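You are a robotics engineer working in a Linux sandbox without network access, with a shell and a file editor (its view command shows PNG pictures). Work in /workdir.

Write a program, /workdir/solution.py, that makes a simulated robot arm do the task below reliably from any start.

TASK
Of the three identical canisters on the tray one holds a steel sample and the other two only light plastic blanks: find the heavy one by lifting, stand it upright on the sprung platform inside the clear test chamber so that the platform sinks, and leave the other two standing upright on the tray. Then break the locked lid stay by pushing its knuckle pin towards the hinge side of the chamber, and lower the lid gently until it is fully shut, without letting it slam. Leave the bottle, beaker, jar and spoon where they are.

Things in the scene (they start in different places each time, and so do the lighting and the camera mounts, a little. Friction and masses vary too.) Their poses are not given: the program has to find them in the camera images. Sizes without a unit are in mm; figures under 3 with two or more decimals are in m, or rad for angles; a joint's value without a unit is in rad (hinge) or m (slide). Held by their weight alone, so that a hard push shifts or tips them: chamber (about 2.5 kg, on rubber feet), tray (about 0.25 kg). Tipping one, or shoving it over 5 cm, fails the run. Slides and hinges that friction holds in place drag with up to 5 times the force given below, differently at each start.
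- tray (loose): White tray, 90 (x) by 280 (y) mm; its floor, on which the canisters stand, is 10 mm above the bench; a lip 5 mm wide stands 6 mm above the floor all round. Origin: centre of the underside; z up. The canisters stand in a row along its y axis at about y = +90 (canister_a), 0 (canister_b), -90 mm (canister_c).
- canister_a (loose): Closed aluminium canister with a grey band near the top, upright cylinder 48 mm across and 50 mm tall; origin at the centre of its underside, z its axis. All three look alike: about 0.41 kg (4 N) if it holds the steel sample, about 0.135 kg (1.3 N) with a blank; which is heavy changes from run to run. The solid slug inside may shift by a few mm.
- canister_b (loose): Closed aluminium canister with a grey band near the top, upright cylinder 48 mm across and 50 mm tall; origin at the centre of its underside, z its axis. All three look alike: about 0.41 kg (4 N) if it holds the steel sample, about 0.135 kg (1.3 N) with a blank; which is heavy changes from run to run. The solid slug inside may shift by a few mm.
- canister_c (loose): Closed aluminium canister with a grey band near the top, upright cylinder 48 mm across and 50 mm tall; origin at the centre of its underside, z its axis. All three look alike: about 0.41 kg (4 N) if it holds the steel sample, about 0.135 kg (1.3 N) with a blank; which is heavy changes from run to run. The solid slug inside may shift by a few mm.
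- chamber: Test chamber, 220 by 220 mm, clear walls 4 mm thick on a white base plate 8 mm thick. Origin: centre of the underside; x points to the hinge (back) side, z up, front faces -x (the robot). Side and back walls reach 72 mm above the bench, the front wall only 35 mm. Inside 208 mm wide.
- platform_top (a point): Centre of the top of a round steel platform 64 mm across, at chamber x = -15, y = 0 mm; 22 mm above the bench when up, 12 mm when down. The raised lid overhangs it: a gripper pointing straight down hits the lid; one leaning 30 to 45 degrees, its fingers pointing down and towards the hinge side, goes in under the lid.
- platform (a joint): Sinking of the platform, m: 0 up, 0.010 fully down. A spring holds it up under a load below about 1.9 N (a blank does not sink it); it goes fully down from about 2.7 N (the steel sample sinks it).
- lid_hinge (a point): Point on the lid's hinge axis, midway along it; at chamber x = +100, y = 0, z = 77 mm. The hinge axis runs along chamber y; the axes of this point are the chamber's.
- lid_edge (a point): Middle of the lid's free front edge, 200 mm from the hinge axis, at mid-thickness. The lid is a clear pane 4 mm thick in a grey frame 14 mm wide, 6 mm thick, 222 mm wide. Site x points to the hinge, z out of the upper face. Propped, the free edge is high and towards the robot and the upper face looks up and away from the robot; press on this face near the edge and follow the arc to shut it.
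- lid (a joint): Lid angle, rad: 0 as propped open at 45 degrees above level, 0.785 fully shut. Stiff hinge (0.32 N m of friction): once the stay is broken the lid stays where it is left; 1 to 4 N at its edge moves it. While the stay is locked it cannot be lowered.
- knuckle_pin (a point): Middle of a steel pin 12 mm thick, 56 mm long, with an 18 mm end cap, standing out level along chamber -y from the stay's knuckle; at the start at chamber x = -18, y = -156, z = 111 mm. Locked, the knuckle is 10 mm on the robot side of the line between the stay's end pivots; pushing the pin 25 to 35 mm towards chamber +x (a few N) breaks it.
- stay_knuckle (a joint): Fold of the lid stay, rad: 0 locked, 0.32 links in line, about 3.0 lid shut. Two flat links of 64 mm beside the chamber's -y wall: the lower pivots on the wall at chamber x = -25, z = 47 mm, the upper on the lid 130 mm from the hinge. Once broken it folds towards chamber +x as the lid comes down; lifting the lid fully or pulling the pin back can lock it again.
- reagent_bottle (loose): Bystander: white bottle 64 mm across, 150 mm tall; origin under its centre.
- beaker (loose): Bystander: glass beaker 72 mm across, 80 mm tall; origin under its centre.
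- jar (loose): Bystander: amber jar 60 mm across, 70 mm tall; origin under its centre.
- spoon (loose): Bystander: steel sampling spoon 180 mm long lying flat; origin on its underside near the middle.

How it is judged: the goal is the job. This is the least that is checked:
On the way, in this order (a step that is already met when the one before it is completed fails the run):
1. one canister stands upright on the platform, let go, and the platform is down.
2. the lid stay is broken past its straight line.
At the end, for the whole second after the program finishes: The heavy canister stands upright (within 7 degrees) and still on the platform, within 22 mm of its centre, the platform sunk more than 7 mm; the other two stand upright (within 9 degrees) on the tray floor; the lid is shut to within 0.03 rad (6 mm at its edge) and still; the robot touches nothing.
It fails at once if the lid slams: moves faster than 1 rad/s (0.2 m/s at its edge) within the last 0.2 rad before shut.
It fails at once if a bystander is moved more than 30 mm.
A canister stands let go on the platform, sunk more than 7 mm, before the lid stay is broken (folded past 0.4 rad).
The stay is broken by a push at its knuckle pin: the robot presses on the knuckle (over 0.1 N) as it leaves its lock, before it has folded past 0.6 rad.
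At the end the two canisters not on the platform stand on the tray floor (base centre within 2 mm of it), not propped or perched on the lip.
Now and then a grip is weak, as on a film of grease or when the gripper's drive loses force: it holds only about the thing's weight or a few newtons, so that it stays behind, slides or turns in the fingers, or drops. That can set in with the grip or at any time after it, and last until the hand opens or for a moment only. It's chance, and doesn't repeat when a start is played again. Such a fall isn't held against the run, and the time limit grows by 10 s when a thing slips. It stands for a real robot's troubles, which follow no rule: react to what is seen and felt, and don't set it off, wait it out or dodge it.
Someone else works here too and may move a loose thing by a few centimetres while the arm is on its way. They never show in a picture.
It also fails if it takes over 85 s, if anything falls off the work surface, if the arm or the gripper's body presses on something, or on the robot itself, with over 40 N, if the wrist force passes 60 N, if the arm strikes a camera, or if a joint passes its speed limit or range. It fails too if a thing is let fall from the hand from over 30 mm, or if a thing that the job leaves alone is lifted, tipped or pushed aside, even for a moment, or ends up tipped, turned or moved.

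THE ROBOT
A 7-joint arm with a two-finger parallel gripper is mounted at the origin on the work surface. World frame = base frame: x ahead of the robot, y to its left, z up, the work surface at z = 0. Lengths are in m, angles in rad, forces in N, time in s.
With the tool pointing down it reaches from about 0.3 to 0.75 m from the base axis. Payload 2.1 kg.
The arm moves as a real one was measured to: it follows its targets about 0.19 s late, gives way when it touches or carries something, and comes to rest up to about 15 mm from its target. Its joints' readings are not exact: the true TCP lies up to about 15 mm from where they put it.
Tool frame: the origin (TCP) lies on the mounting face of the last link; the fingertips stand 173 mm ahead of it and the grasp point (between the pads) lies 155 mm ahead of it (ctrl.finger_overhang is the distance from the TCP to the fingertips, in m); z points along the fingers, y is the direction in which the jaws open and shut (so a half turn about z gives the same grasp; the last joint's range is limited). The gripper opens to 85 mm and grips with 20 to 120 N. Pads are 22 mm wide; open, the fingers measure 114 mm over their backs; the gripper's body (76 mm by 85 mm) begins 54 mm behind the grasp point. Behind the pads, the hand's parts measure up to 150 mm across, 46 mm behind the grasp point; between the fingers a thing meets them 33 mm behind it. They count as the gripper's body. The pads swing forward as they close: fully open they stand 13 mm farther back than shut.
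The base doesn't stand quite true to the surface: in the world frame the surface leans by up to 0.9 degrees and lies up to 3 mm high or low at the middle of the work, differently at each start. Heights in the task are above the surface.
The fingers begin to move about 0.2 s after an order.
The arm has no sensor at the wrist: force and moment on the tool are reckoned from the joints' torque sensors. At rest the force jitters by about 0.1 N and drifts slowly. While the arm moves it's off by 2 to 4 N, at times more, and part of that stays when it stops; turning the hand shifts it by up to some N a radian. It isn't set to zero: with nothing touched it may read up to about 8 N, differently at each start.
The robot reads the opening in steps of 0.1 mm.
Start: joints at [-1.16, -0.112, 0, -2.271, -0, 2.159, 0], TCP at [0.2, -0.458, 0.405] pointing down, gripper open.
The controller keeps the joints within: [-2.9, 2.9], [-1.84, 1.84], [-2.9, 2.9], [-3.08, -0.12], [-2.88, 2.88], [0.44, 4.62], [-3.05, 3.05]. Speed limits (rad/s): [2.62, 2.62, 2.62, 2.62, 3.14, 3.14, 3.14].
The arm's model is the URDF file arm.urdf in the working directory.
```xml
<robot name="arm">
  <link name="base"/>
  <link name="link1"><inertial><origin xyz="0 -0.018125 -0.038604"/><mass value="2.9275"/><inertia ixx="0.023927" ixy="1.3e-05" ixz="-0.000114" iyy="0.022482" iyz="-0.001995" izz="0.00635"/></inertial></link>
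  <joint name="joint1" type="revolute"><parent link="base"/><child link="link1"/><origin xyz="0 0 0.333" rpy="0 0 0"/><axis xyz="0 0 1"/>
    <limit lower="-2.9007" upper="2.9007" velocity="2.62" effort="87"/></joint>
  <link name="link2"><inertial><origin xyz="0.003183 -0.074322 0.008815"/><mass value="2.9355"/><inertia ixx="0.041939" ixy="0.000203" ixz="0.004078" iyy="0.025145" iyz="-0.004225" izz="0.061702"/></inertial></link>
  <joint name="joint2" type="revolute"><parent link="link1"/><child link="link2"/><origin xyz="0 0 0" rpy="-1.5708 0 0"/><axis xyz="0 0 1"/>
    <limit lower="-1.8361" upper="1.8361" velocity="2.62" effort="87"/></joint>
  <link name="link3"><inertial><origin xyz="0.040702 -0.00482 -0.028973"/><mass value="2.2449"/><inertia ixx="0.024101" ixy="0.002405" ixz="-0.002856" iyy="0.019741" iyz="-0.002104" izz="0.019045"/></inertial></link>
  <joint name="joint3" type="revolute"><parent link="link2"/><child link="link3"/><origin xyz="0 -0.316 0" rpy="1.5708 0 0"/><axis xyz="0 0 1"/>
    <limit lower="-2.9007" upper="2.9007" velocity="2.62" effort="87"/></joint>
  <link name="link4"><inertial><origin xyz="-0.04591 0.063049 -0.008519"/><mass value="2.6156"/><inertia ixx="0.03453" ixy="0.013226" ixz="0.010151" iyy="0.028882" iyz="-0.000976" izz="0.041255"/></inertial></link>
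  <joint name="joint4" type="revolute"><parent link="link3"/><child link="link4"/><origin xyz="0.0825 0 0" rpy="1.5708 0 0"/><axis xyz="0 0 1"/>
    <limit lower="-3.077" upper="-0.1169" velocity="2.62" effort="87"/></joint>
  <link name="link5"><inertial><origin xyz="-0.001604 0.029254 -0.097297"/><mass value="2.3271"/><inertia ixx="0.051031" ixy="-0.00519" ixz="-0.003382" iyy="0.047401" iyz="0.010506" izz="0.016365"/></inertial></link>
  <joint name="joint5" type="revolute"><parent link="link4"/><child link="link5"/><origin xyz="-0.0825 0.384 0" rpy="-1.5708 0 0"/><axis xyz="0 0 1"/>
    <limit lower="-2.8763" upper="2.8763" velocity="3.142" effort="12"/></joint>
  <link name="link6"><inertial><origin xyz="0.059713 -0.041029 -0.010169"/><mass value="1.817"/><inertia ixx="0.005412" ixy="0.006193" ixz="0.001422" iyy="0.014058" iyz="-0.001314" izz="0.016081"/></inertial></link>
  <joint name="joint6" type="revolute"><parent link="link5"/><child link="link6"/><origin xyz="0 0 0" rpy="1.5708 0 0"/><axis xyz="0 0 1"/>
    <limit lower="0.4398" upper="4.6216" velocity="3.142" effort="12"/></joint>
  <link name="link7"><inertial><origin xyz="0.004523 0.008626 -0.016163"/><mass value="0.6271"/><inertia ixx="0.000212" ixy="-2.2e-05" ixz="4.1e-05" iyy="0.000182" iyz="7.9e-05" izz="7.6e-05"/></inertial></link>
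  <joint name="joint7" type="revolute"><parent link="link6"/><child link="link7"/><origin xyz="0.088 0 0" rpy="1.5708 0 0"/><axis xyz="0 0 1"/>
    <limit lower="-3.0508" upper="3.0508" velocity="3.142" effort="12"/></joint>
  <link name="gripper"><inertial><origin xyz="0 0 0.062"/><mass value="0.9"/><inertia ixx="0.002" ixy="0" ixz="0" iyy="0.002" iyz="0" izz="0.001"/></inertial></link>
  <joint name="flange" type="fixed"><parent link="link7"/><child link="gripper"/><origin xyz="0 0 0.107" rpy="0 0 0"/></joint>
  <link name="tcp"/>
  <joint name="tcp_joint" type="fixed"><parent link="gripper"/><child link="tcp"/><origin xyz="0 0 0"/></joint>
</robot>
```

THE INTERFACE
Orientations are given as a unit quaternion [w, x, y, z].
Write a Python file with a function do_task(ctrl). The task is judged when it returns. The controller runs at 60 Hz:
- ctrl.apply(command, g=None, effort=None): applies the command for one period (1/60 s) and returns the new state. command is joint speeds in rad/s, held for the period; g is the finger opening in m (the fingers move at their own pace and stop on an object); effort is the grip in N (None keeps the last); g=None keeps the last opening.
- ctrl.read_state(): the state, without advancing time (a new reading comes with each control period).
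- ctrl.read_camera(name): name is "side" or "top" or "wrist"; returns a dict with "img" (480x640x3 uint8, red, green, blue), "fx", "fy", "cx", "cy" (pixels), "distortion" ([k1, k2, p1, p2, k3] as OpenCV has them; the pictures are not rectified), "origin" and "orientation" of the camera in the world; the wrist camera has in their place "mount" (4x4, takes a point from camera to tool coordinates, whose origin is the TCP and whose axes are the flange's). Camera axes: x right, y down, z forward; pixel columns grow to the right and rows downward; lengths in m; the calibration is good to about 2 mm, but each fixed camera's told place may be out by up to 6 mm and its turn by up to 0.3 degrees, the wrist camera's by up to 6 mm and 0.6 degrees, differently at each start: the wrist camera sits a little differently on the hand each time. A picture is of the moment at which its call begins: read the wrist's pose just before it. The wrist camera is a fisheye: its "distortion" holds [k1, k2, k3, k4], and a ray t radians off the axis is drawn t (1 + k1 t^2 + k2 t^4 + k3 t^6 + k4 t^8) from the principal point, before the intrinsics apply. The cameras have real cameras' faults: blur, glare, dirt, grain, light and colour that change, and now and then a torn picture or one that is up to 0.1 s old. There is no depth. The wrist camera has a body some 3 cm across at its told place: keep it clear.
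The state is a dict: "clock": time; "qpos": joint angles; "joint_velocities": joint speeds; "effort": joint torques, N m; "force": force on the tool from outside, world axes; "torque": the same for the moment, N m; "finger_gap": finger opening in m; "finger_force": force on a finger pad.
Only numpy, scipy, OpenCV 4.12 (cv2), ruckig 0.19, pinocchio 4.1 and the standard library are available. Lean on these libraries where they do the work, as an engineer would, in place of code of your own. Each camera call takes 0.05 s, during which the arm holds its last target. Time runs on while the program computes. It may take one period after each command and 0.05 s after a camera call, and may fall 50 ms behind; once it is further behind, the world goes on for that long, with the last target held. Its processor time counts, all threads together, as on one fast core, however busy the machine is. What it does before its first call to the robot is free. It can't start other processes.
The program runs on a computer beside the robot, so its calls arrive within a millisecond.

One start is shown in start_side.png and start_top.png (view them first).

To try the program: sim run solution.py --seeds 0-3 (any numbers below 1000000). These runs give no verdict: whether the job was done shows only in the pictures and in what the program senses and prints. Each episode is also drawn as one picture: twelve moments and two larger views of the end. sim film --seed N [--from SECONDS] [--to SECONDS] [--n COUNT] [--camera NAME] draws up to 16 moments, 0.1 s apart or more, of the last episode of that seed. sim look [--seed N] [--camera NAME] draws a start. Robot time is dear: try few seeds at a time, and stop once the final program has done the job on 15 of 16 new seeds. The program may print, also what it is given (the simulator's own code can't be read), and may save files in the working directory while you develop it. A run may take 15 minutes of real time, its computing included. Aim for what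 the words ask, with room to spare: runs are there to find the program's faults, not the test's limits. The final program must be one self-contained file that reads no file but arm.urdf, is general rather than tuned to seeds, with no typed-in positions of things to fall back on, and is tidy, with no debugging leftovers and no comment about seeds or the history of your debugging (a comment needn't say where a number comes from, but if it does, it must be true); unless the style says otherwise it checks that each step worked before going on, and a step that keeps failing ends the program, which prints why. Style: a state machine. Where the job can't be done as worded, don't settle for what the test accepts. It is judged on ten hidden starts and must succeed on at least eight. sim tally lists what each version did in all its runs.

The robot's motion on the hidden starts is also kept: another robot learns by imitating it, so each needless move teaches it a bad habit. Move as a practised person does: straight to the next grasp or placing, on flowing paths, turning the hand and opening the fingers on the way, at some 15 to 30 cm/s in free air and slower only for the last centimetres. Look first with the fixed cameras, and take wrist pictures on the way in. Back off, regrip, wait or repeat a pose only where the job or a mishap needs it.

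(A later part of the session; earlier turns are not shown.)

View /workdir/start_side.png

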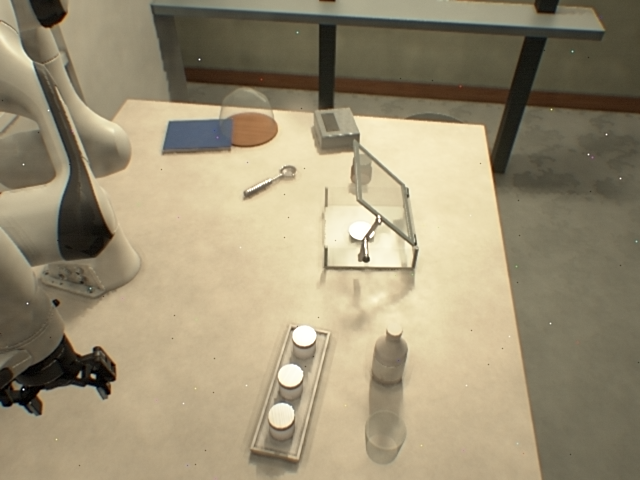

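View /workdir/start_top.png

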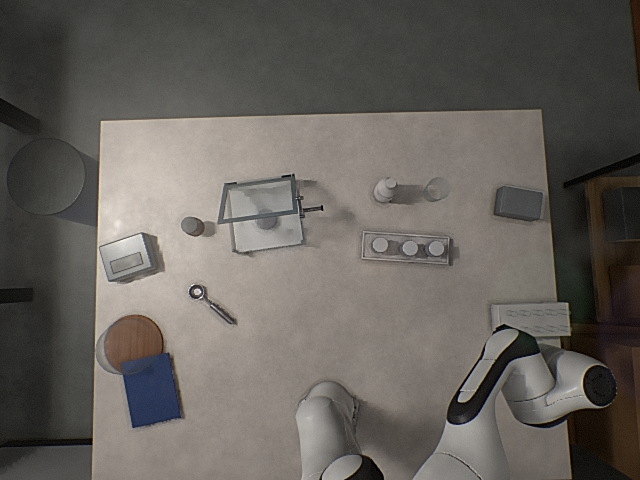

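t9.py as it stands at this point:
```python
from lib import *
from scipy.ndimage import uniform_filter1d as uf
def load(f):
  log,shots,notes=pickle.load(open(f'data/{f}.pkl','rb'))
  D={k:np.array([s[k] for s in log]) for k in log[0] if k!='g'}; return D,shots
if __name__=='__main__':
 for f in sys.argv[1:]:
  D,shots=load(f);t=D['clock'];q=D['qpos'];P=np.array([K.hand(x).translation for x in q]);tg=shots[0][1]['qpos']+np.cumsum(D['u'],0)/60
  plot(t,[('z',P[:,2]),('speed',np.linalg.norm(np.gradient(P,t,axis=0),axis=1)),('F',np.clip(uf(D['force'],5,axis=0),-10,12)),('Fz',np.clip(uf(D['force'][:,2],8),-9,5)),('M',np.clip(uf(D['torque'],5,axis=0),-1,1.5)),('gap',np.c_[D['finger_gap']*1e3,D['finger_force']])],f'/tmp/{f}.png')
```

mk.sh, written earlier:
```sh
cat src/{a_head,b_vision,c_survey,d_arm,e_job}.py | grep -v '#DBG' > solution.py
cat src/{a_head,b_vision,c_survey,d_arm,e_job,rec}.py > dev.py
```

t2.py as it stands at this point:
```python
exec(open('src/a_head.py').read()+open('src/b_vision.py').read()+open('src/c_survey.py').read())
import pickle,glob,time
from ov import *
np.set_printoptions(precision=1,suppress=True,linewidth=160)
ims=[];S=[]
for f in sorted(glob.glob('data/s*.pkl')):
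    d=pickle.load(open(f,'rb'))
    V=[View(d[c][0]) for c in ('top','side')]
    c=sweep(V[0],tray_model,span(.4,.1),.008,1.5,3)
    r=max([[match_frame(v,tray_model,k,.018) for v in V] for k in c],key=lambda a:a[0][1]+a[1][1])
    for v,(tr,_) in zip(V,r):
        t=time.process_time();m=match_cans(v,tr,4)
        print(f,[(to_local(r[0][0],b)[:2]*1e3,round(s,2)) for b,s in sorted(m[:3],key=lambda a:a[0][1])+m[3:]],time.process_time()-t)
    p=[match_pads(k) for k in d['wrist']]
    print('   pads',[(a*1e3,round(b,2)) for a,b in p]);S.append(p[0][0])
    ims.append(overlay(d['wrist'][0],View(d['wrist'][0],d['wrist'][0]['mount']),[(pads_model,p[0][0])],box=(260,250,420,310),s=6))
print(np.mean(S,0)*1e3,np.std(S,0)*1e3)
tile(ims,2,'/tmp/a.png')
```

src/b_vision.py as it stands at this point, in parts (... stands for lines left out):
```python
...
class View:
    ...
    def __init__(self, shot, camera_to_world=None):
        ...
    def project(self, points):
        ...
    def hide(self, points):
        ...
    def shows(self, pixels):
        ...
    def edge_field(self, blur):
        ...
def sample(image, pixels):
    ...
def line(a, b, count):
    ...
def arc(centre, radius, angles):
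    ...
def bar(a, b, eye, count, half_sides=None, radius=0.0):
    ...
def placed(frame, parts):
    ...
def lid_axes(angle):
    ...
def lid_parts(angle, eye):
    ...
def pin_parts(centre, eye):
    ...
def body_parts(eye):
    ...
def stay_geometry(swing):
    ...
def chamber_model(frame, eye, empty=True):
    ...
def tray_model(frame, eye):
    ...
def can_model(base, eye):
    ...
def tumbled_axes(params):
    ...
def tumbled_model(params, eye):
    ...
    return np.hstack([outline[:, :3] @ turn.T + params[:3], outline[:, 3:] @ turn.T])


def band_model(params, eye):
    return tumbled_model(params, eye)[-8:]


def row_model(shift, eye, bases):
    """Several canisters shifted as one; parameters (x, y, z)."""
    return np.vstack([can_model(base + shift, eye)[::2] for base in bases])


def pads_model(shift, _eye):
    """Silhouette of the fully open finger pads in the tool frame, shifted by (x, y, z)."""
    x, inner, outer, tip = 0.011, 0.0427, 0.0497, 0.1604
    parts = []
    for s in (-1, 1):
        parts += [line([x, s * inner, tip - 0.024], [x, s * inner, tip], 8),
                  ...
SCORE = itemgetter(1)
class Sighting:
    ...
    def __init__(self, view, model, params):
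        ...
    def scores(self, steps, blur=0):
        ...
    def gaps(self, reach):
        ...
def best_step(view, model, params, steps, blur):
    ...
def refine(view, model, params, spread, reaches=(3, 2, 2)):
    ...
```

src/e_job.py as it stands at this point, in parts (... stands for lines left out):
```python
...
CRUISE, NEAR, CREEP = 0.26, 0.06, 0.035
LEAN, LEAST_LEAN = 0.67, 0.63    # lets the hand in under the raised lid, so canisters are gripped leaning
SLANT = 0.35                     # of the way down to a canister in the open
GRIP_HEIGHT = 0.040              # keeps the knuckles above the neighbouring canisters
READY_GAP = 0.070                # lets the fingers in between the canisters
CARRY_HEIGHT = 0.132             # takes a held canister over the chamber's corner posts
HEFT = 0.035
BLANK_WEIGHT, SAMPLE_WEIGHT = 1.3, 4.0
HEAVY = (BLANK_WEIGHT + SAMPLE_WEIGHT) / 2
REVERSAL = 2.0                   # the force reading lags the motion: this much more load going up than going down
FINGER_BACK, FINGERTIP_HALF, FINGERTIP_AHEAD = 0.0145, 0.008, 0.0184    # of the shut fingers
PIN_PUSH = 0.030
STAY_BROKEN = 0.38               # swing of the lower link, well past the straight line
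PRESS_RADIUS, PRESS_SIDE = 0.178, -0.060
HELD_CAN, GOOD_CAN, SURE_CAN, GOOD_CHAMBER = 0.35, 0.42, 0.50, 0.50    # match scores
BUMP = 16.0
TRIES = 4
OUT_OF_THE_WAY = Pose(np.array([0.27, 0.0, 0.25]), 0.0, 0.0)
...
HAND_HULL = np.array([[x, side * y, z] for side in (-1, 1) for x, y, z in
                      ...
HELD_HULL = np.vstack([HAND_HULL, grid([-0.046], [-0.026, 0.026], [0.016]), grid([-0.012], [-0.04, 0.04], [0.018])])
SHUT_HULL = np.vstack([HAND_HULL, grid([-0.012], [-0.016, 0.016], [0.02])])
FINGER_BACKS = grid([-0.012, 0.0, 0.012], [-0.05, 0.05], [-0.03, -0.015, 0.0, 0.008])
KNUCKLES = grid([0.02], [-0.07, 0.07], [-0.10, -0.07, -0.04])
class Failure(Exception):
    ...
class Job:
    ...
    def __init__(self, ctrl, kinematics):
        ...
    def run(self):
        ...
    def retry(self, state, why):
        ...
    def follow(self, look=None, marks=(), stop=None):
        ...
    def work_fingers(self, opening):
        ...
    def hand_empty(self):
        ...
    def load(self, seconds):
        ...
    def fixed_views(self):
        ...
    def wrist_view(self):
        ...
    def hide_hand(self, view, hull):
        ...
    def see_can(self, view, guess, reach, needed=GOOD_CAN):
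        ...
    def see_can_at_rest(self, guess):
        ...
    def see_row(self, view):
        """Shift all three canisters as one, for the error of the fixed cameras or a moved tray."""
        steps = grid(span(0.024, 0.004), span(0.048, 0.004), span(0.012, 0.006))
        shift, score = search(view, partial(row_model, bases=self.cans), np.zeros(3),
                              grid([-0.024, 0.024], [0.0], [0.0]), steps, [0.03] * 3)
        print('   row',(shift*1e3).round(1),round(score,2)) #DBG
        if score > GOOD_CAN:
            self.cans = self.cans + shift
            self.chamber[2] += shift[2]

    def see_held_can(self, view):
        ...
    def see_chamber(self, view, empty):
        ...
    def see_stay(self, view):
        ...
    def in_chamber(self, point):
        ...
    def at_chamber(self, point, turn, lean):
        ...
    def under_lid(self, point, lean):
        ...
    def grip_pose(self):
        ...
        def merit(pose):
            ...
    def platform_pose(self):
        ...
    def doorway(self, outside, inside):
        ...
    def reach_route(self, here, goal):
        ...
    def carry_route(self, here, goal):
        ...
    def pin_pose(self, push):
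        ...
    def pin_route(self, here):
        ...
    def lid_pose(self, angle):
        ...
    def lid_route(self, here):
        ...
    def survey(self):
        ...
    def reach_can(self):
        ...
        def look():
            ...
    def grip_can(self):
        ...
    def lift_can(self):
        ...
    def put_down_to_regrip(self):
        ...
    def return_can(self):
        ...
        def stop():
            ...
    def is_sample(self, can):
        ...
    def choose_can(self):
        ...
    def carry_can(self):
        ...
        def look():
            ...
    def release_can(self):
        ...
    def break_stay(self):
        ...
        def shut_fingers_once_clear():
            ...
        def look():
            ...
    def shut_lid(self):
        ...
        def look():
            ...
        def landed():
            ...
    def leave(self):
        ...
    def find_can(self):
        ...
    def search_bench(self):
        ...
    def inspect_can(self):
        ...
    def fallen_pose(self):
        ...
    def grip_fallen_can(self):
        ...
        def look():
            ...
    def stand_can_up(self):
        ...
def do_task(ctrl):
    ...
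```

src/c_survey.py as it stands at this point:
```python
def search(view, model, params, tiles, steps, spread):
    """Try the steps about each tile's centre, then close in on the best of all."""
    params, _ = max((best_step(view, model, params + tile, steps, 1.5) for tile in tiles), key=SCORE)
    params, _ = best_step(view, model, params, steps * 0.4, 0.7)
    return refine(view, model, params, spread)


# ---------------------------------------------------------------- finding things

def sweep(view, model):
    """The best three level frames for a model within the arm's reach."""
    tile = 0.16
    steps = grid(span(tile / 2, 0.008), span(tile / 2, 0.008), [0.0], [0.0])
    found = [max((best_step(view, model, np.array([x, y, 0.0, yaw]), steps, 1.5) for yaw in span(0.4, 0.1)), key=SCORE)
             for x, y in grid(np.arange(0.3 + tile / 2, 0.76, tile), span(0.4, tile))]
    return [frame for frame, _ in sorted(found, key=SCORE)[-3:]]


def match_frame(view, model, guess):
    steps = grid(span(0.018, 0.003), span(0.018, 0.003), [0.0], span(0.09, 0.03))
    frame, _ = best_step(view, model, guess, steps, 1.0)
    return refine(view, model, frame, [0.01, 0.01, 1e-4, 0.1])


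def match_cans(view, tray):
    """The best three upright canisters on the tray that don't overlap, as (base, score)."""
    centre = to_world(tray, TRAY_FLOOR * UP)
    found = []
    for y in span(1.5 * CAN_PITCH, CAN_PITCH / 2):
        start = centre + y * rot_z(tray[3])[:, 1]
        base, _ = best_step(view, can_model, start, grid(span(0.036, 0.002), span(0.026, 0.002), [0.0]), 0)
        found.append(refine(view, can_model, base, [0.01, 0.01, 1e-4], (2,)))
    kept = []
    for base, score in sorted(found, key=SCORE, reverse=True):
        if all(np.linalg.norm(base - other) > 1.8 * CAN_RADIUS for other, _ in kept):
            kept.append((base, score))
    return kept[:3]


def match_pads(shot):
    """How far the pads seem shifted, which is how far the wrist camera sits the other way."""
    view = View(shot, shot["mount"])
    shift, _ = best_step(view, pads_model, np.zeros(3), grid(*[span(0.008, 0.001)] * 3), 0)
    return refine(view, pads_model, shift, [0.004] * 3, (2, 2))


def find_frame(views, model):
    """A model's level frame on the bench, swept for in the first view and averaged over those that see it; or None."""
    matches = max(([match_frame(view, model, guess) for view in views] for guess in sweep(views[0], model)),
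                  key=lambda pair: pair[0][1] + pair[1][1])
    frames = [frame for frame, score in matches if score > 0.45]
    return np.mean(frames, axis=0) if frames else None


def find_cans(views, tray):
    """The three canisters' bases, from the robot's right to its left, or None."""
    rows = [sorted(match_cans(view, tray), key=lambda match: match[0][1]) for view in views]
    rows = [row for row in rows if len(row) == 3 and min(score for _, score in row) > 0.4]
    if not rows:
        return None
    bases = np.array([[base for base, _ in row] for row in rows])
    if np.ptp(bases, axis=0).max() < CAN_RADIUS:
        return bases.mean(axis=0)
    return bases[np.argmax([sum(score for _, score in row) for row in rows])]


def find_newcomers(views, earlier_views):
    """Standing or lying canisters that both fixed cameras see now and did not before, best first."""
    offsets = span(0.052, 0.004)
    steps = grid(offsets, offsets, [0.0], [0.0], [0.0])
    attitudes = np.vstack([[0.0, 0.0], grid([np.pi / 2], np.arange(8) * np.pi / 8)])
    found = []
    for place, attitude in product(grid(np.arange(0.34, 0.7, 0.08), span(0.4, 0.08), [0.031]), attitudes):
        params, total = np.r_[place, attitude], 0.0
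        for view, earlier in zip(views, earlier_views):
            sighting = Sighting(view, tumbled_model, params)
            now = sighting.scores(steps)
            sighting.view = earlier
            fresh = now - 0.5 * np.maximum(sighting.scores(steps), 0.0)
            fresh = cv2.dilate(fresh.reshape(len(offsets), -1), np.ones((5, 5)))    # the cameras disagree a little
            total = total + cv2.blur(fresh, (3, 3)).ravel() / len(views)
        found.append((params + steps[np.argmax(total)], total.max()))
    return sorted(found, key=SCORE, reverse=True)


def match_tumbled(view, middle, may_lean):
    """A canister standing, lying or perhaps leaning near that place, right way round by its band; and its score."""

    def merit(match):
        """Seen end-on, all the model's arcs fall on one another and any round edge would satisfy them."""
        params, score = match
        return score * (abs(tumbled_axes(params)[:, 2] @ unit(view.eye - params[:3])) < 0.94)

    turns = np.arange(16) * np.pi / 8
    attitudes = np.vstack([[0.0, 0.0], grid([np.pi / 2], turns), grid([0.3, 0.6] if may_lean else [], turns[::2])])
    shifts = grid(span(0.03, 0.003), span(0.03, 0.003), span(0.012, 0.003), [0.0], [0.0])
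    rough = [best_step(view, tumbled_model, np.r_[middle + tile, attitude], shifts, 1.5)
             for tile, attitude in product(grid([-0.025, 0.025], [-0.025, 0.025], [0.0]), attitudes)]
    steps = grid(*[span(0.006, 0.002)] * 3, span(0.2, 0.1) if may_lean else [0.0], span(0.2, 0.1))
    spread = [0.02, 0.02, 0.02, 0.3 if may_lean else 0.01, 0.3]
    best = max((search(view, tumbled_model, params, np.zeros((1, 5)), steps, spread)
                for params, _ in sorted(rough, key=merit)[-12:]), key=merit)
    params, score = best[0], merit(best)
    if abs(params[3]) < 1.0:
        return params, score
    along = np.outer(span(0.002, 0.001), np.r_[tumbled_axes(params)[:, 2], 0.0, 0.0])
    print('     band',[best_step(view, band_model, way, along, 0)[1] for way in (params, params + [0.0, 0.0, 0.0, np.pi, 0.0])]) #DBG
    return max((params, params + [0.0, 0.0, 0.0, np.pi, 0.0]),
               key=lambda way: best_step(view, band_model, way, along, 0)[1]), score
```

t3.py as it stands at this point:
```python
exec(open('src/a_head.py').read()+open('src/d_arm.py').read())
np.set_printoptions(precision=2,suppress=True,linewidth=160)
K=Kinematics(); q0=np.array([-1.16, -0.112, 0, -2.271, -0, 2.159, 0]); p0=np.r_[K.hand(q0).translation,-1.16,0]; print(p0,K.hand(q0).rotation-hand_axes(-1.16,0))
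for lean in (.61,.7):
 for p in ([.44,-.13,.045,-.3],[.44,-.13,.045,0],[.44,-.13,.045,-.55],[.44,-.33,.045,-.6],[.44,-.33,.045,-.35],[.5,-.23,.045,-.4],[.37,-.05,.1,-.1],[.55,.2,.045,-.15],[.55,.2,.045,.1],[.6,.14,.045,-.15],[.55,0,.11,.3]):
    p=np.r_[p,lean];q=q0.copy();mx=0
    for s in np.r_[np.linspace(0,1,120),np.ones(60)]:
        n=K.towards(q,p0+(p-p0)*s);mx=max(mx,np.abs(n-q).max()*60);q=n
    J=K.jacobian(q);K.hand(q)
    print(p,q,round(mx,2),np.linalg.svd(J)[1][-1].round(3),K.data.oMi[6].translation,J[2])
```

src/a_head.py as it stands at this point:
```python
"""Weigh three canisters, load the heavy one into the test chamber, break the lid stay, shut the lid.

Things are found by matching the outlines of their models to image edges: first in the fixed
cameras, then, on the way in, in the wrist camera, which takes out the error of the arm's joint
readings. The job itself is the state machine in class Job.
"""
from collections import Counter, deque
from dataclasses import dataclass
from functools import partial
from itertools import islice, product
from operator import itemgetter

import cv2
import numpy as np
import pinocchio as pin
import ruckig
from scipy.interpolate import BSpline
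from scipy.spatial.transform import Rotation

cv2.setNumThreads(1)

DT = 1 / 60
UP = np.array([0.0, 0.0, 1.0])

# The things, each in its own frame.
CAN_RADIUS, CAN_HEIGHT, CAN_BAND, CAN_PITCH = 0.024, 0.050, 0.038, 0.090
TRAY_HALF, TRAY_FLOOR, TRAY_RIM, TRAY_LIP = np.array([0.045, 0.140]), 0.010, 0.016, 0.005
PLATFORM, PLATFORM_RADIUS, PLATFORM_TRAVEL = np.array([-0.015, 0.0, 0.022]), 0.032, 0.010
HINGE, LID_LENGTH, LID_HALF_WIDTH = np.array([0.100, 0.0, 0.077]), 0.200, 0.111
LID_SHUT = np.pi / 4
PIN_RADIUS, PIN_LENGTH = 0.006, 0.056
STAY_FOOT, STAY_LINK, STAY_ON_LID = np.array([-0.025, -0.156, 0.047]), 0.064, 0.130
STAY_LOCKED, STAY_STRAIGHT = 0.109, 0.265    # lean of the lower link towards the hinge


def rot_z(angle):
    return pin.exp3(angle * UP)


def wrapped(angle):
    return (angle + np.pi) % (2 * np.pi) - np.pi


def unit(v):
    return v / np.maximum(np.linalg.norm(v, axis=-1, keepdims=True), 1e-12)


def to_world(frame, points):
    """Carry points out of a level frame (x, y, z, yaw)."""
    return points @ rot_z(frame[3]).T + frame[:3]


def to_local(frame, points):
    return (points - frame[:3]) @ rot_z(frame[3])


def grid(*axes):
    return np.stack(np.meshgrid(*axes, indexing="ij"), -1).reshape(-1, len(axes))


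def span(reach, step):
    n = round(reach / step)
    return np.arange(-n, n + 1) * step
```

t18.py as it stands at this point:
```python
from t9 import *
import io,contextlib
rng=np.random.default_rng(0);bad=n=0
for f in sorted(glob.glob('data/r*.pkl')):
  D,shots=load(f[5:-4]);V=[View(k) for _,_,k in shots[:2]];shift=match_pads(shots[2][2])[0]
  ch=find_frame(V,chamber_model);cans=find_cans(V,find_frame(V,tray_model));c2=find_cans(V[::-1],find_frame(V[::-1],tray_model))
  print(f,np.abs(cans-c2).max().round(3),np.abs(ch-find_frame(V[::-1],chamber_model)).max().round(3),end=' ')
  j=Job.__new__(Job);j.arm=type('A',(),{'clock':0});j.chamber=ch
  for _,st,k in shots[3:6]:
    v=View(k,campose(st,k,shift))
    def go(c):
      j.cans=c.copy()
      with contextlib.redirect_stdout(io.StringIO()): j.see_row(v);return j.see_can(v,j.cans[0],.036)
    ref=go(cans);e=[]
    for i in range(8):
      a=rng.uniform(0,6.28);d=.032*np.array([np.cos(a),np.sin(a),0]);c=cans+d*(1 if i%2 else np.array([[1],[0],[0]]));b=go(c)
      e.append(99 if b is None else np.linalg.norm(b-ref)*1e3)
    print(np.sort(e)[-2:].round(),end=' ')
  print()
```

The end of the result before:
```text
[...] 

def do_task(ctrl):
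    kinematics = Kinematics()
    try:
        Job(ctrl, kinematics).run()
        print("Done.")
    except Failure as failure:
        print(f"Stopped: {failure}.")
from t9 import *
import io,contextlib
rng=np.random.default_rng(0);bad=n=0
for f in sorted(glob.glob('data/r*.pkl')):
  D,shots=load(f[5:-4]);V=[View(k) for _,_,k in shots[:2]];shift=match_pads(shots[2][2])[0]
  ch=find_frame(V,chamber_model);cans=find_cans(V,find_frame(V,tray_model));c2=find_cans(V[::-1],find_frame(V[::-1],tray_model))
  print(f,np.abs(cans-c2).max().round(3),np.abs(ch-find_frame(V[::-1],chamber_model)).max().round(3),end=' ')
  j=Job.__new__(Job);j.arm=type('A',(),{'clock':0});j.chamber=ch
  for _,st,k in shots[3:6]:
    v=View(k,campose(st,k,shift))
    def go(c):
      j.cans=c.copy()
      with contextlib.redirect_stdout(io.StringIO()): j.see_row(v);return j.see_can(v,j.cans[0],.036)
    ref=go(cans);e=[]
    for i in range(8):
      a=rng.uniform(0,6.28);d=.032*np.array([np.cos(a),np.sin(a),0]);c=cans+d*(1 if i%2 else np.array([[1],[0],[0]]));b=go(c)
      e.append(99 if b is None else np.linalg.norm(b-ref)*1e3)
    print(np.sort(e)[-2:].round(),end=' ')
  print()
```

```bash
cd /workdir && cat > t19.py <<'E'
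from t9 import *
import io,contextlib
rng=np.random.default_rng(0)
D,shots=load('r18052');V=[View(k) for _,_,k in shots[:2]];shift=match_pads(shots[2][2])[0]
ch=find_frame(V,chamber_model);cans=find_cans(V,find_frame(V,tray_model));print(cans)
j=Job.__new__(Job);j.arm=type('A',(),{'clock':0});j.chamber=ch
for n,(_,st,k) in enumerate(shots[3:6]):
    v=View(k,campose(st,k,shift));cv2.imwrite(f'/tmp/w{n}.png',k['img'][...,::-1])
    def go(c):
      j.cans=c.copy();s=io.StringIO()
      with contextlib.redirect_stdout(s): j.see_row(v);b=j.see_can(v,j.cans[0],.036)
      return b,s.getvalue()
    ref,s=go(cans);print(s)
    for i in range(24):
      a=i*6.28/24;d=.032*np.array([np.cos(a),np.sin(a),0]);c=cans+d*(1 if i%2 else np.array([[1],[0],[0]]));b,s=go(c)
      if b is None or np.linalg.norm(b-ref)>.005: print(n,i,d.round(3),s)
E
python3 t19.py; python3 -c "
import cv2,numpy as np
cv2.imwrite('/tmp/a.png',np.hstack([cv2.imread(f'/tmp/w{n}.png') for n in range(3)]))"
```

```text
[[ 0.5 -0.3  0. ]
 [ 0.5 -0.3  0. ]
 [ 0.5 -0.2  0. ]]
   row [ -4.6 -20.3   8.3] 0.42
   can [  1.7 -22.1   2.8] 0.59 0

0 4 [0. 0. 0.]    row [ 14.   -2.5 -18.6] 0.34
   can [-19.1  39.8  -2.3] 0.64 0

0 5 [0. 0. 0.]    row [-12.3 -50.6   7.4] 0.42
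   can [-10.7  36.9  -3.1] 0.64 0

0 6 [0. 0. 0.]    row [  6.2 -10.4  -8. ] 0.37
   can [-2.5 35.8 -3. ] 0.64 0

0 7 [-0.  0.  0.]    row [  3.7 -51.    8.1] 0.42
   can [ 6.  36.9 -3.2] 0.64 0

0 8 [-0.  0.  0.]    row [  5.2 -11.8  -5.6] 0.32
   can [13.7 40.1 -3.1] 0.64 0

0 9 [-0.  0.  0.]    row [ 18.3 -42.7   8. ] 0.42
   can [19.6 44.8 -2.4] 0.64 0

   row [  4.6 -13.3   2.8] 0.37
   can [  6.7 -21.5   3.1] 0.53 0

1 4 [0. 0. 0.]    row [10.  -9.1 -6.3] 0.35
   can [-16.5  40.5   0.5] 0.67 0

1 5 [0. 0. 0.]    row [ -3.7 -44.2   2.5] 0.38
   can [-8.9 37.3  0.6] 0.67 0

1 6 [0. 0. 0.]    row [  6.9 -12.   -2.1] 0.4
   can [-0.7 36.3  0.7] 0.67 0

1 7 [-0.  0.  0.]    row [ 13.  -44.1   2.6] 0.38
   can [ 7.6 37.3  0.7] 0.67 0

1 8 [-0.  0.  0.]    row [  5.3 -13.    1.9] 0.33
   can [15.4 40.5  0.6] 0.67 0

   row [  0.9 -15.2   7.5] 0.43
   can [ 9.2 -7.3 -4.2] 0.61 0

2 4 [0. 0. 0.]    row [  5.6 -12.1  -0.7] 0.36
   can [-16.2  41.2   2.2] 0.71 0

2 6 [0. 0. 0.]    row [  5.4 -12.4   0.1] 0.39
   can [-0.5 37.   2.4] 0.71 0

2 7 [-0.  0.  0.]    row [ 10.1 -45.7   6.7] 0.42
   can [ 7.6 38.   2.4] 0.7 0

2 8 [-0.  0.  0.]    row [  5.9 -12.4   1.2] 0.38
   can [15.6 41.2  2.3] 0.71 0
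```

View /tmp/a.png

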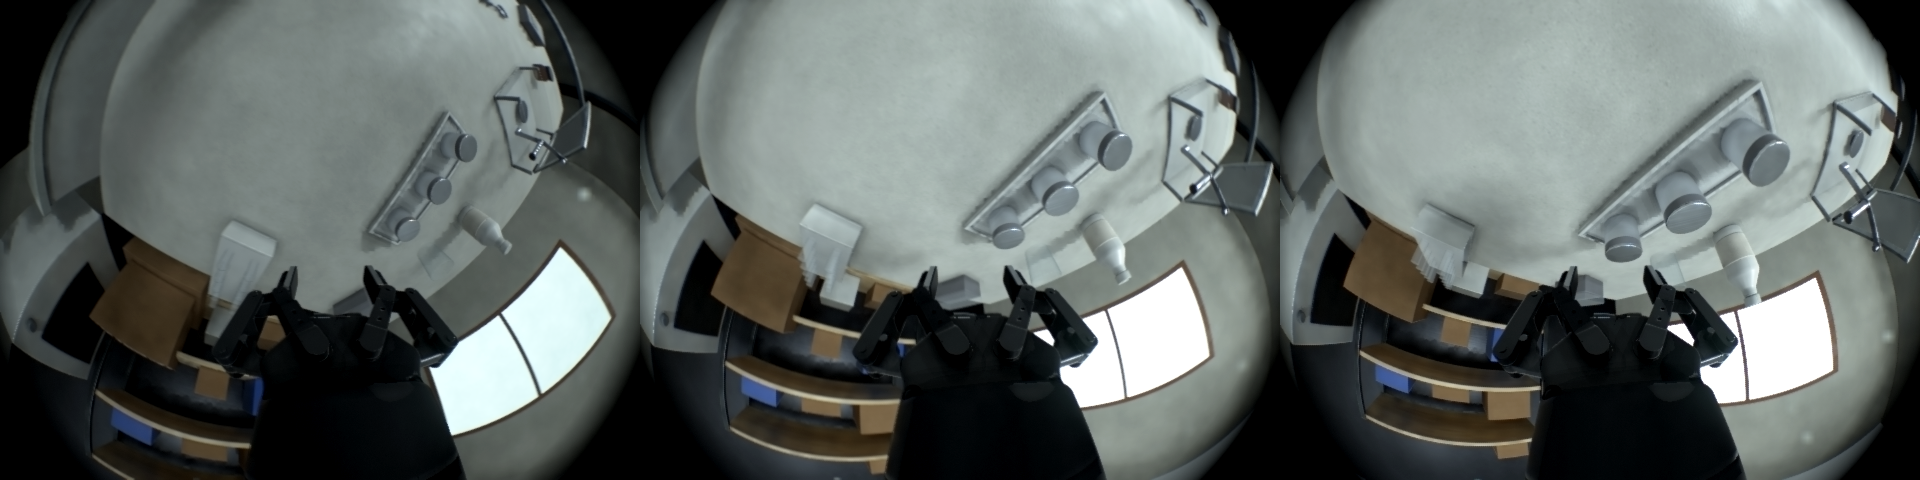

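```bash
cd /workdir && cat > t20.py <<'E'
from t9 import *
np.set_printoptions(precision=3,suppress=True)
D,shots=load('r18052');V=[View(k) for _,_,k in shots[:2]];shift=match_pads(shots[2][2])[0]
tray=find_frame(V,tray_model);cans=find_cans(V,tray);print(tray,to_local(tray,cans))
for v in V: print([(to_local(tray,b),round(s,2)) for b,s in match_cans(v,tray)])
for n,(_,st,k) in enumerate(shots[3:6]):
    v=View(k,campose(st,k,shift))
    for c in cans:
        b,s=search(v,can_model,c,np.zeros((1,3)),grid(span(.036,.003),span(.036,.003),span(.012,.003)),[.02]*3);print(n,(b-c)*1e3,round(s,2))
ims=[]
for v,(_,_,k) in zip(V,shots):
    im=cv2.resize(k['img'][...,::-1],None,fx=4,fy=4,interpolation=cv2.INTER_CUBIC)
    for c in cans:
        for p in v.project(can_model(c,v.eye)[:,:3]): cv2.circle(im,tuple((p*4+1.5).astype(int)),1,(0,0,255),-1)
    x,y=(v.project(cans[1:2])[0]*4).astype(int);ims.append(im[max(y-400,0):max(y-400,0)+800,max(x-400,0):max(x-400,0)+800])
cv2.imwrite('/tmp/a.png',np.hstack(ims))
E
python3 t20.py
```

View /tmp/a.png

```text
[ 0.467 -0.258  0.     0.129] [[-0.001 -0.077  0.01 ]
 [ 0.002  0.005  0.01 ]
 [ 0.002  0.097  0.01 ]]
[(array([0.006, 0.094, 0.01 ]), 0.71), (array([ 0.  , -0.07,  0.01]), 0.67), (array([0.002, 0.004, 0.01 ]), 0.59)]
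[(array([0.001, 0.006, 0.01 ]), 0.72), (array([-0.002,  0.099,  0.01 ]), 0.69), (array([-0.002, -0.084,  0.01 ]), 0.62)]
0 [  1.842 -22.105   2.648] 0.58
0 [  5.782 -13.693  -3.159] 0.64
0 [  2.753 -12.436  -6.14 ] 0.67
1 [  6.464 -21.432   3.217] 0.53
1 [  7.261 -13.274   0.845] 0.67
1 [  5.505 -11.934  -3.196] 0.68
2 [ 10.107 -22.485   3.365] 0.61
2 [  7.547 -12.5     2.415] 0.7
2 [  5.733 -11.744  -0.971] 0.76
Traceback (most recent call last):
  File "/workdir/t20.py", line 16, in <module>
    cv2.imwrite('/tmp/a.png',np.hstack(ims))
                             ~~~~~~~~~^^^^^
ValueError: all the input array dimensions except for the concatenation axis must match exactly, but along dimension 0, the array at index 0 has size 800 and the array at index 1 has size 761
```

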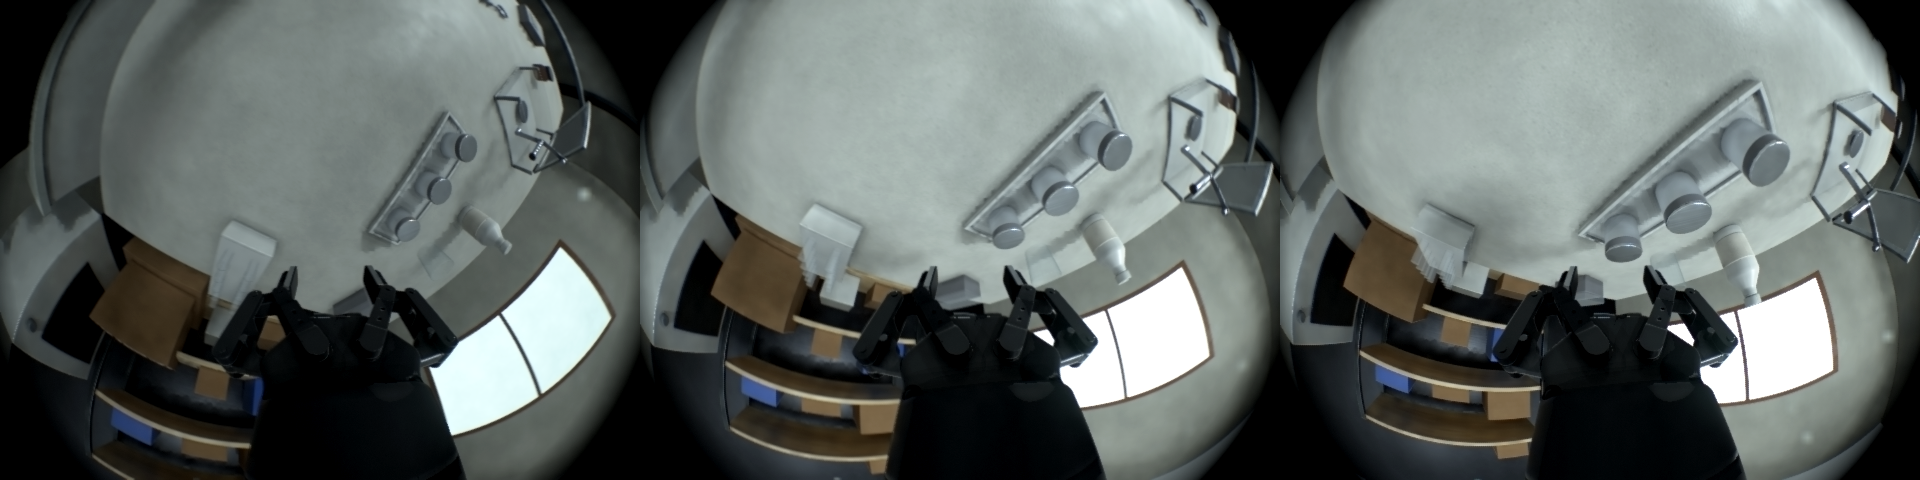

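```bash
cd /workdir && cp -r src src_bak && python3 - <<'E'
import re
def sub(f,a,b):
    s=open(f).read();assert a in s,(f,a);open(f,'w').write(s.replace(a,b,1))
sub('src/b_vision.py','''def row_model(shift, eye, bases):
    """Several canisters shifted as one; parameters (x, y, z)."""
    return np.vstack([can_model(base + shift, eye)[::2] for base in bases])


''','')
sub('src/e_job.py','''        """Shift all three canisters as one, for the error of the fixed cameras or a moved tray."""
        steps = grid(span(0.024, 0.004), span(0.048, 0.004), span(0.012, 0.006))
        shift, score = search(view, partial(row_model, bases=self.cans), np.zeros(3),
                              grid([-0.024, 0.024], [0.0], [0.0]), steps, [0.03] * 3)
        print('   row',(shift*1e3).round(1),round(score,2)) #DBG
        if score > GOOD_CAN:
            self.cans = self.cans + shift
            self.chamber[2] += shift[2]
''','''        """Find all three canisters afresh, so that one that was moved isn't mistaken for its neighbour."""
        along = unit(self.cans[2] - self.cans[0])
        steps = grid(span(0.044, 0.004), span(0.024, 0.004), span(0.012, 0.004))
        found = [search(view, can_model, self.cans.mean(axis=0) + y * along, np.zeros((1, 3)), steps, [0.02] * 3)
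                 for y in span(1.5 * CAN_PITCH, CAN_PITCH / 2)]
        row = best_row(found, SURE_CAN)
        print('   row',None if row is None else ((np.array([b for b,_ in row])-self.cans)*1e3).round(0).tolist(),[round(s,2) for _,s in found]) #DBG
        if row is not None:
            bases = np.array([base for base, _ in row])
            self.chamber[2] += np.mean(bases - self.cans, axis=0)[2]
            self.cans = bases
''')
s=open('src/c_survey.py').read()
a=s.index('def match_cans');b=s.index('def match_pads')
s=s[:a]+'''def best_row(matches, needed):
    """The best three canisters that don't overlap, from the robot's right to its left, or None."""
    kept = []
    for base, score in sorted(matches, key=SCORE, reverse=True):
        if score > needed and all(np.linalg.norm(base - other) > 1.8 * CAN_RADIUS for other, _ in kept):
            kept.append((base, score))
    return sorted(kept[:3], key=lambda match: match[0][1]) if len(kept) >= 3 else None


def match_cans(view, tray):
    """The best upright canister near each of several places along the tray."""
    centre = to_world(tray, TRAY_FLOOR * UP)
    steps = grid(span(0.036, 0.002), span(0.026, 0.002), [0.0])
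    starts = [centre + y * rot_z(tray[3])[:, 1] for y in span(1.5 * CAN_PITCH, CAN_PITCH / 2)]
    return [refine(view, can_model, best_step(view, can_model, start, steps, 0)[0], [0.01, 0.01, 1e-4], (2,))
            for start in starts]


'''+s[b:]
open('src/c_survey.py','w').write(s)
sub('src/c_survey.py','''    rows = [sorted(match_cans(view, tray), key=lambda match: match[0][1]) for view in views]
    rows = [row for row in rows if len(row) == 3 and min(score for _, score in row) > 0.4]
''','''    rows = [row for view in views if (row := best_row(match_cans(view, tray), 0.4))]
''')
sub('src/a_head.py',"STAY_LOCKED, STAY_STRAIGHT = 0.109, 0.265    # lean of the lower link towards the hinge","STAY_LOCKED = 0.109    # swing of the lower link from upright towards the hinge; the links are in line at 0.265")
sub('src/e_job.py',"# the force reading lags the motion: this much more load going up than going down","# about this much more load is read going up than going down")
E
bash mk.sh; cat t9.py; cat > t18.py <<'E'
from t9 import *
import io,contextlib,time
rng=np.random.default_rng(0);bad=n=0
for f in sorted(glob.glob('data/r*.pkl')):
  D,shots=load(f[5:-4]);V=[View(k) for _,_,k in shots[:2]];shift=match_pads(shots[2][2])[0]
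  ch=find_frame(V,chamber_model);cans=find_cans(V,find_frame(V,tray_model))
  print(f)
  j=Job.__new__(Job);j.arm=type('A',(),{'clock':0});j.chamber=ch
  for _,st,k in shots[3:6]:
    def go(c):
      j.cans=c.copy();s=io.StringIO();t=time.process_time();v=View(k,campose(st,k,shift))
      with contextlib.redirect_stdout(s): j.see_row(v);b=j.see_can(v,j.cans[0],.036)
      return b,s.getvalue(),time.process_time()-t
    ref,s,t=go(cans);e=[]
    for i in range(8):
      a=rng.uniform(0,6.28);d=.035*np.array([np.cos(a),np.sin(a),0]);c=cans+d*(1 if i%2 else np.array([[1],[0],[0]]));b=go(c)[0]
      e.append(999 if b is None else np.linalg.norm(b-ref)*1e3)
    print(np.sort(e)[-2:].round(),round(t,3),s.split('\n')[0])
E
python3 t18.py
```

```text
from lib import *
from scipy.ndimage import uniform_filter1d as uf
def load(f):
  log,shots,notes=pickle.load(open(f'data/{f}.pkl','rb'))
  D={k:np.array([s[k] for s in log]) for k in log[0] if k!='g'}; return D,shots
if __name__=='__main__':
 for f in sys.argv[1:]:
  D,shots=load(f);t=D['clock'];q=D['qpos'];P=np.array([K.hand(x).translation for x in q]);tg=shots[0][1]['qpos']+np.cumsum(D['u'],0)/60
  plot(t,[('z',P[:,2]),('speed',np.linalg.norm(np.gradient(P,t,axis=0),axis=1)),('F',np.clip(uf(D['force'],5,axis=0),-10,12)),('Fz',np.clip(uf(D['force'][:,2],8),-9,5)),('M',np.clip(uf(D['torque'],5,axis=0),-1,1.5)),('gap',np.c_[D['finger_gap']*1e3,D['finger_force']])],f'/tmp/{f}.png')
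data/r18052.pkl
[1. 1.] 0.065    row [[2.0, -22.0, 2.0], [6.0, -14.0, -3.0], [3.0, -12.0, -6.0]] [0.59, 0.59, 0.64, 0.64, 0.67, 0.67, 0.15]
[0. 0.] 0.067    row [[7.0, -21.0, 3.0], [7.0, -13.0, 1.0], [6.0, -12.0, -3.0]] [0.53, 0.53, 0.67, 0.67, 0.68, 0.68, 0.18]
[0. 0.] 0.069    row [[10.0, -23.0, 3.0], [8.0, -13.0, 2.0], [6.0, -12.0, -1.0]] [0.61, 0.61, 0.71, 0.7, 0.76, 0.76, 0.24]
data/r28006.pkl
[0. 1.] 0.061    row [[5.0, -7.0, -7.0], [4.0, -5.0, -7.0], [-1.0, -8.0, -3.0]] [0.32, 0.6, 0.22, 0.59, 0.63, 0.66, 0.3]
[0. 1.] 0.061    row [[7.0, -7.0, -4.0], [4.0, -5.0, -2.0], [7.0, -2.0, -5.0]] [0.6, 0.6, 0.24, 0.63, 0.53, 0.56, 0.23]
[0. 0.] 0.066    row [[5.0, -5.0, -2.0], [6.0, -4.0, -2.0], [7.0, -2.0, -3.0]] [0.68, 0.68, 0.34, 0.67, 0.59, 0.59, 0.28]
data/r31558.pkl
[0. 0.] 0.061    row [[2.0, -10.0, 1.0], [2.0, -10.0, -3.0], [1.0, -8.0, -4.0]] [0.58, 0.58, 0.24, 0.57, 0.73, 0.73, 0.19]
[0. 0.] 0.068    row [[3.0, -9.0, 5.0], [2.0, -10.0, 2.0], [3.0, -9.0, -0.0]] [0.53, 0.53, 0.19, 0.62, 0.73, 0.73, 0.19]
[0. 0.] 0.069    row [[4.0, -9.0, 6.0], [2.0, -10.0, 4.0], [4.0, -8.0, 1.0]] [0.61, 0.61, 0.32, 0.67, 0.75, 0.75, 0.23]
data/r47156.pkl
[0. 1.] 0.067    row [[8.0, -10.0, 5.0], [6.0, -10.0, 3.0], [9.0, -7.0, -4.0]] [0.21, 0.58, 0.29, 0.64, 0.66, 0.66, 0.28]
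[0. 1.] 0.062    row [[10.0, -9.0, 8.0], [10.0, -10.0, 5.0], [12.0, -7.0, -1.0]] [0.56, 0.56, 0.19, 0.58, 0.61, 0.61, 0.17]
[0. 0.] 0.064    row [[12.0, -10.0, 8.0], [11.0, -9.0, 5.0], [11.0, -7.0, 2.0]] [0.61, 0.61, 0.75, 0.74, 0.71, 0.71, 0.29]
data/r50886.pkl
[0. 0.] 0.064    row [[3.0, -7.0, 1.0], [1.0, -6.0, -0.0], [4.0, 1.0, -7.0]] [0.21, 0.63, 0.41, 0.67, 0.7, 0.71, 0.25]
[0. 0.] 0.07    row [[3.0, -7.0, 4.0], [4.0, -6.0, 1.0], [1.0, -5.0, 1.0]] [0.64, 0.65, 0.48, 0.67, 0.67, 0.67, 0.3]
[0. 0.] 0.069    row [[3.0, -8.0, 5.0], [4.0, -7.0, 2.0], [2.0, -6.0, 2.0]] [0.7, 0.7, 0.5, 0.66, 0.71, 0.71, 0.23]
data/r66065.pkl
[0. 1.] 0.068    row [[2.0, -5.0, -5.0], [2.0, -3.0, -7.0], [2.0, 0.0, -10.0]] [0.29, 0.53, 0.25, 0.54, 0.6, 0.59, 0.24]
[0. 0.] 0.059    row [[4.0, -3.0, -2.0], [5.0, -1.0, -5.0], [5.0, 0.0, -6.0]] [0.19, 0.56, 0.29, 0.57, 0.6, 0.59, 0.26]
[0. 1.] 0.059    row [[4.0, -2.0, -1.0], [7.0, -1.0, -4.0], [6.0, 1.0, -5.0]] [0.19, 0.62, 0.35, 0.63, 0.64, 0.65, 0.26]
data/r73045.pkl
[1. 2.] 0.067    row [[5.0, -12.0, 2.0], [8.0, -9.0, -5.0], [-3.0, -20.0, 6.0]] [0.32, 0.52, 0.69, 0.69, 0.65, 0.65, 0.28]
[0. 1.] 0.055    row [[8.0, -13.0, 5.0], [5.0, -11.0, 4.0], [6.0, -13.0, 2.0]] [0.59, 0.63, 0.63, 0.63, 0.71, 0.72, 0.22]
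[0. 0.] 0.065    row [[6.0, -9.0, 8.0], [7.0, -10.0, 4.0], [8.0, -12.0, 2.0]] [0.68, 0.68, 0.61, 0.62, 0.69, 0.69, 0.33]
data/r7495.pkl
[1. 1.] 0.067    row [[1.0, -7.0, -0.0], [5.0, -6.0, -5.0], [2.0, -5.0, -8.0]] [0.14, 0.59, 0.64, 0.64, 0.67, 0.67, 0.27]
[0. 0.] 0.066    row [[5.0, -6.0, 1.0], [7.0, -6.0, -1.0], [3.0, -6.0, -3.0]] [0.28, 0.61, 0.24, 0.71, 0.68, 0.68, 0.26]
[0. 0.] 0.071    row [[10.0, -7.0, 1.0], [7.0, -6.0, -0.0], [5.0, -6.0, -3.0]] [0.62, 0.61, 0.22, 0.73, 0.73, 0.72, 0.2]
data/r84917.pkl
[0. 0.] 0.064    row [[0.0, -6.0, -3.0], [-4.0, -6.0, -1.0], [-2.0, -4.0, -3.0]] [0.33, 0.63, 0.66, 0.65, 0.67, 0.67, 0.67]
[0. 1.] 0.063    row [[0.0, -5.0, -0.0], [0.0, -4.0, -2.0], [-0.0, -4.0, -2.0]] [0.14, 0.64, 0.32, 0.64, 0.62, 0.61, 0.61]
[0. 0.] 0.066    row [[1.0, -5.0, -0.0], [2.0, -4.0, -2.0], [1.0, -4.0, -1.0]] [0.66, 0.65, 0.34, 0.68, 0.67, 0.67, 0.67]
data/r87616.pkl
[0. 0.] 0.058    row [[7.0, -2.0, 2.0], [6.0, -2.0, -1.0], [6.0, -4.0, -3.0]] [0.28, 0.63, 0.42, 0.62, 0.58, 0.58, 0.15]
[0. 0.] 0.062    row [[7.0, -1.0, 5.0], [6.0, -1.0, 3.0], [8.0, -2.0, -2.0]] [0.3, 0.63, 0.29, 0.71, 0.24, 0.66, 0.65]
[0. 0.] 0.062    row [[10.0, -1.0, 5.0], [7.0, -0.0, 4.0], [10.0, -1.0, 0.0]] [0.8, 0.8, 0.27, 0.73, 0.38, 0.71, 0.73]
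data/r8972.pkl
[0. 1.] 0.069    row [[4.0, -7.0, -1.0], [6.0, -7.0, -1.0], [11.0, -7.0, -10.0]] [0.15, 0.59, 0.66, 0.66, 0.71, 0.71, 0.24]
[0. 0.] 0.074    row [[3.0, -5.0, 4.0], [8.0, -6.0, 0.0], [10.0, -8.0, -5.0]] [0.57, 0.57, 0.26, 0.66, 0.69, 0.69, 0.22]
[0. 0.] 0.075    row [[7.0, -5.0, 3.0], [9.0, -5.0, 1.0], [12.0, -7.0, -2.0]] [0.57, 0.57, 0.26, 0.63, 0.29, 0.72, 0.25]
```

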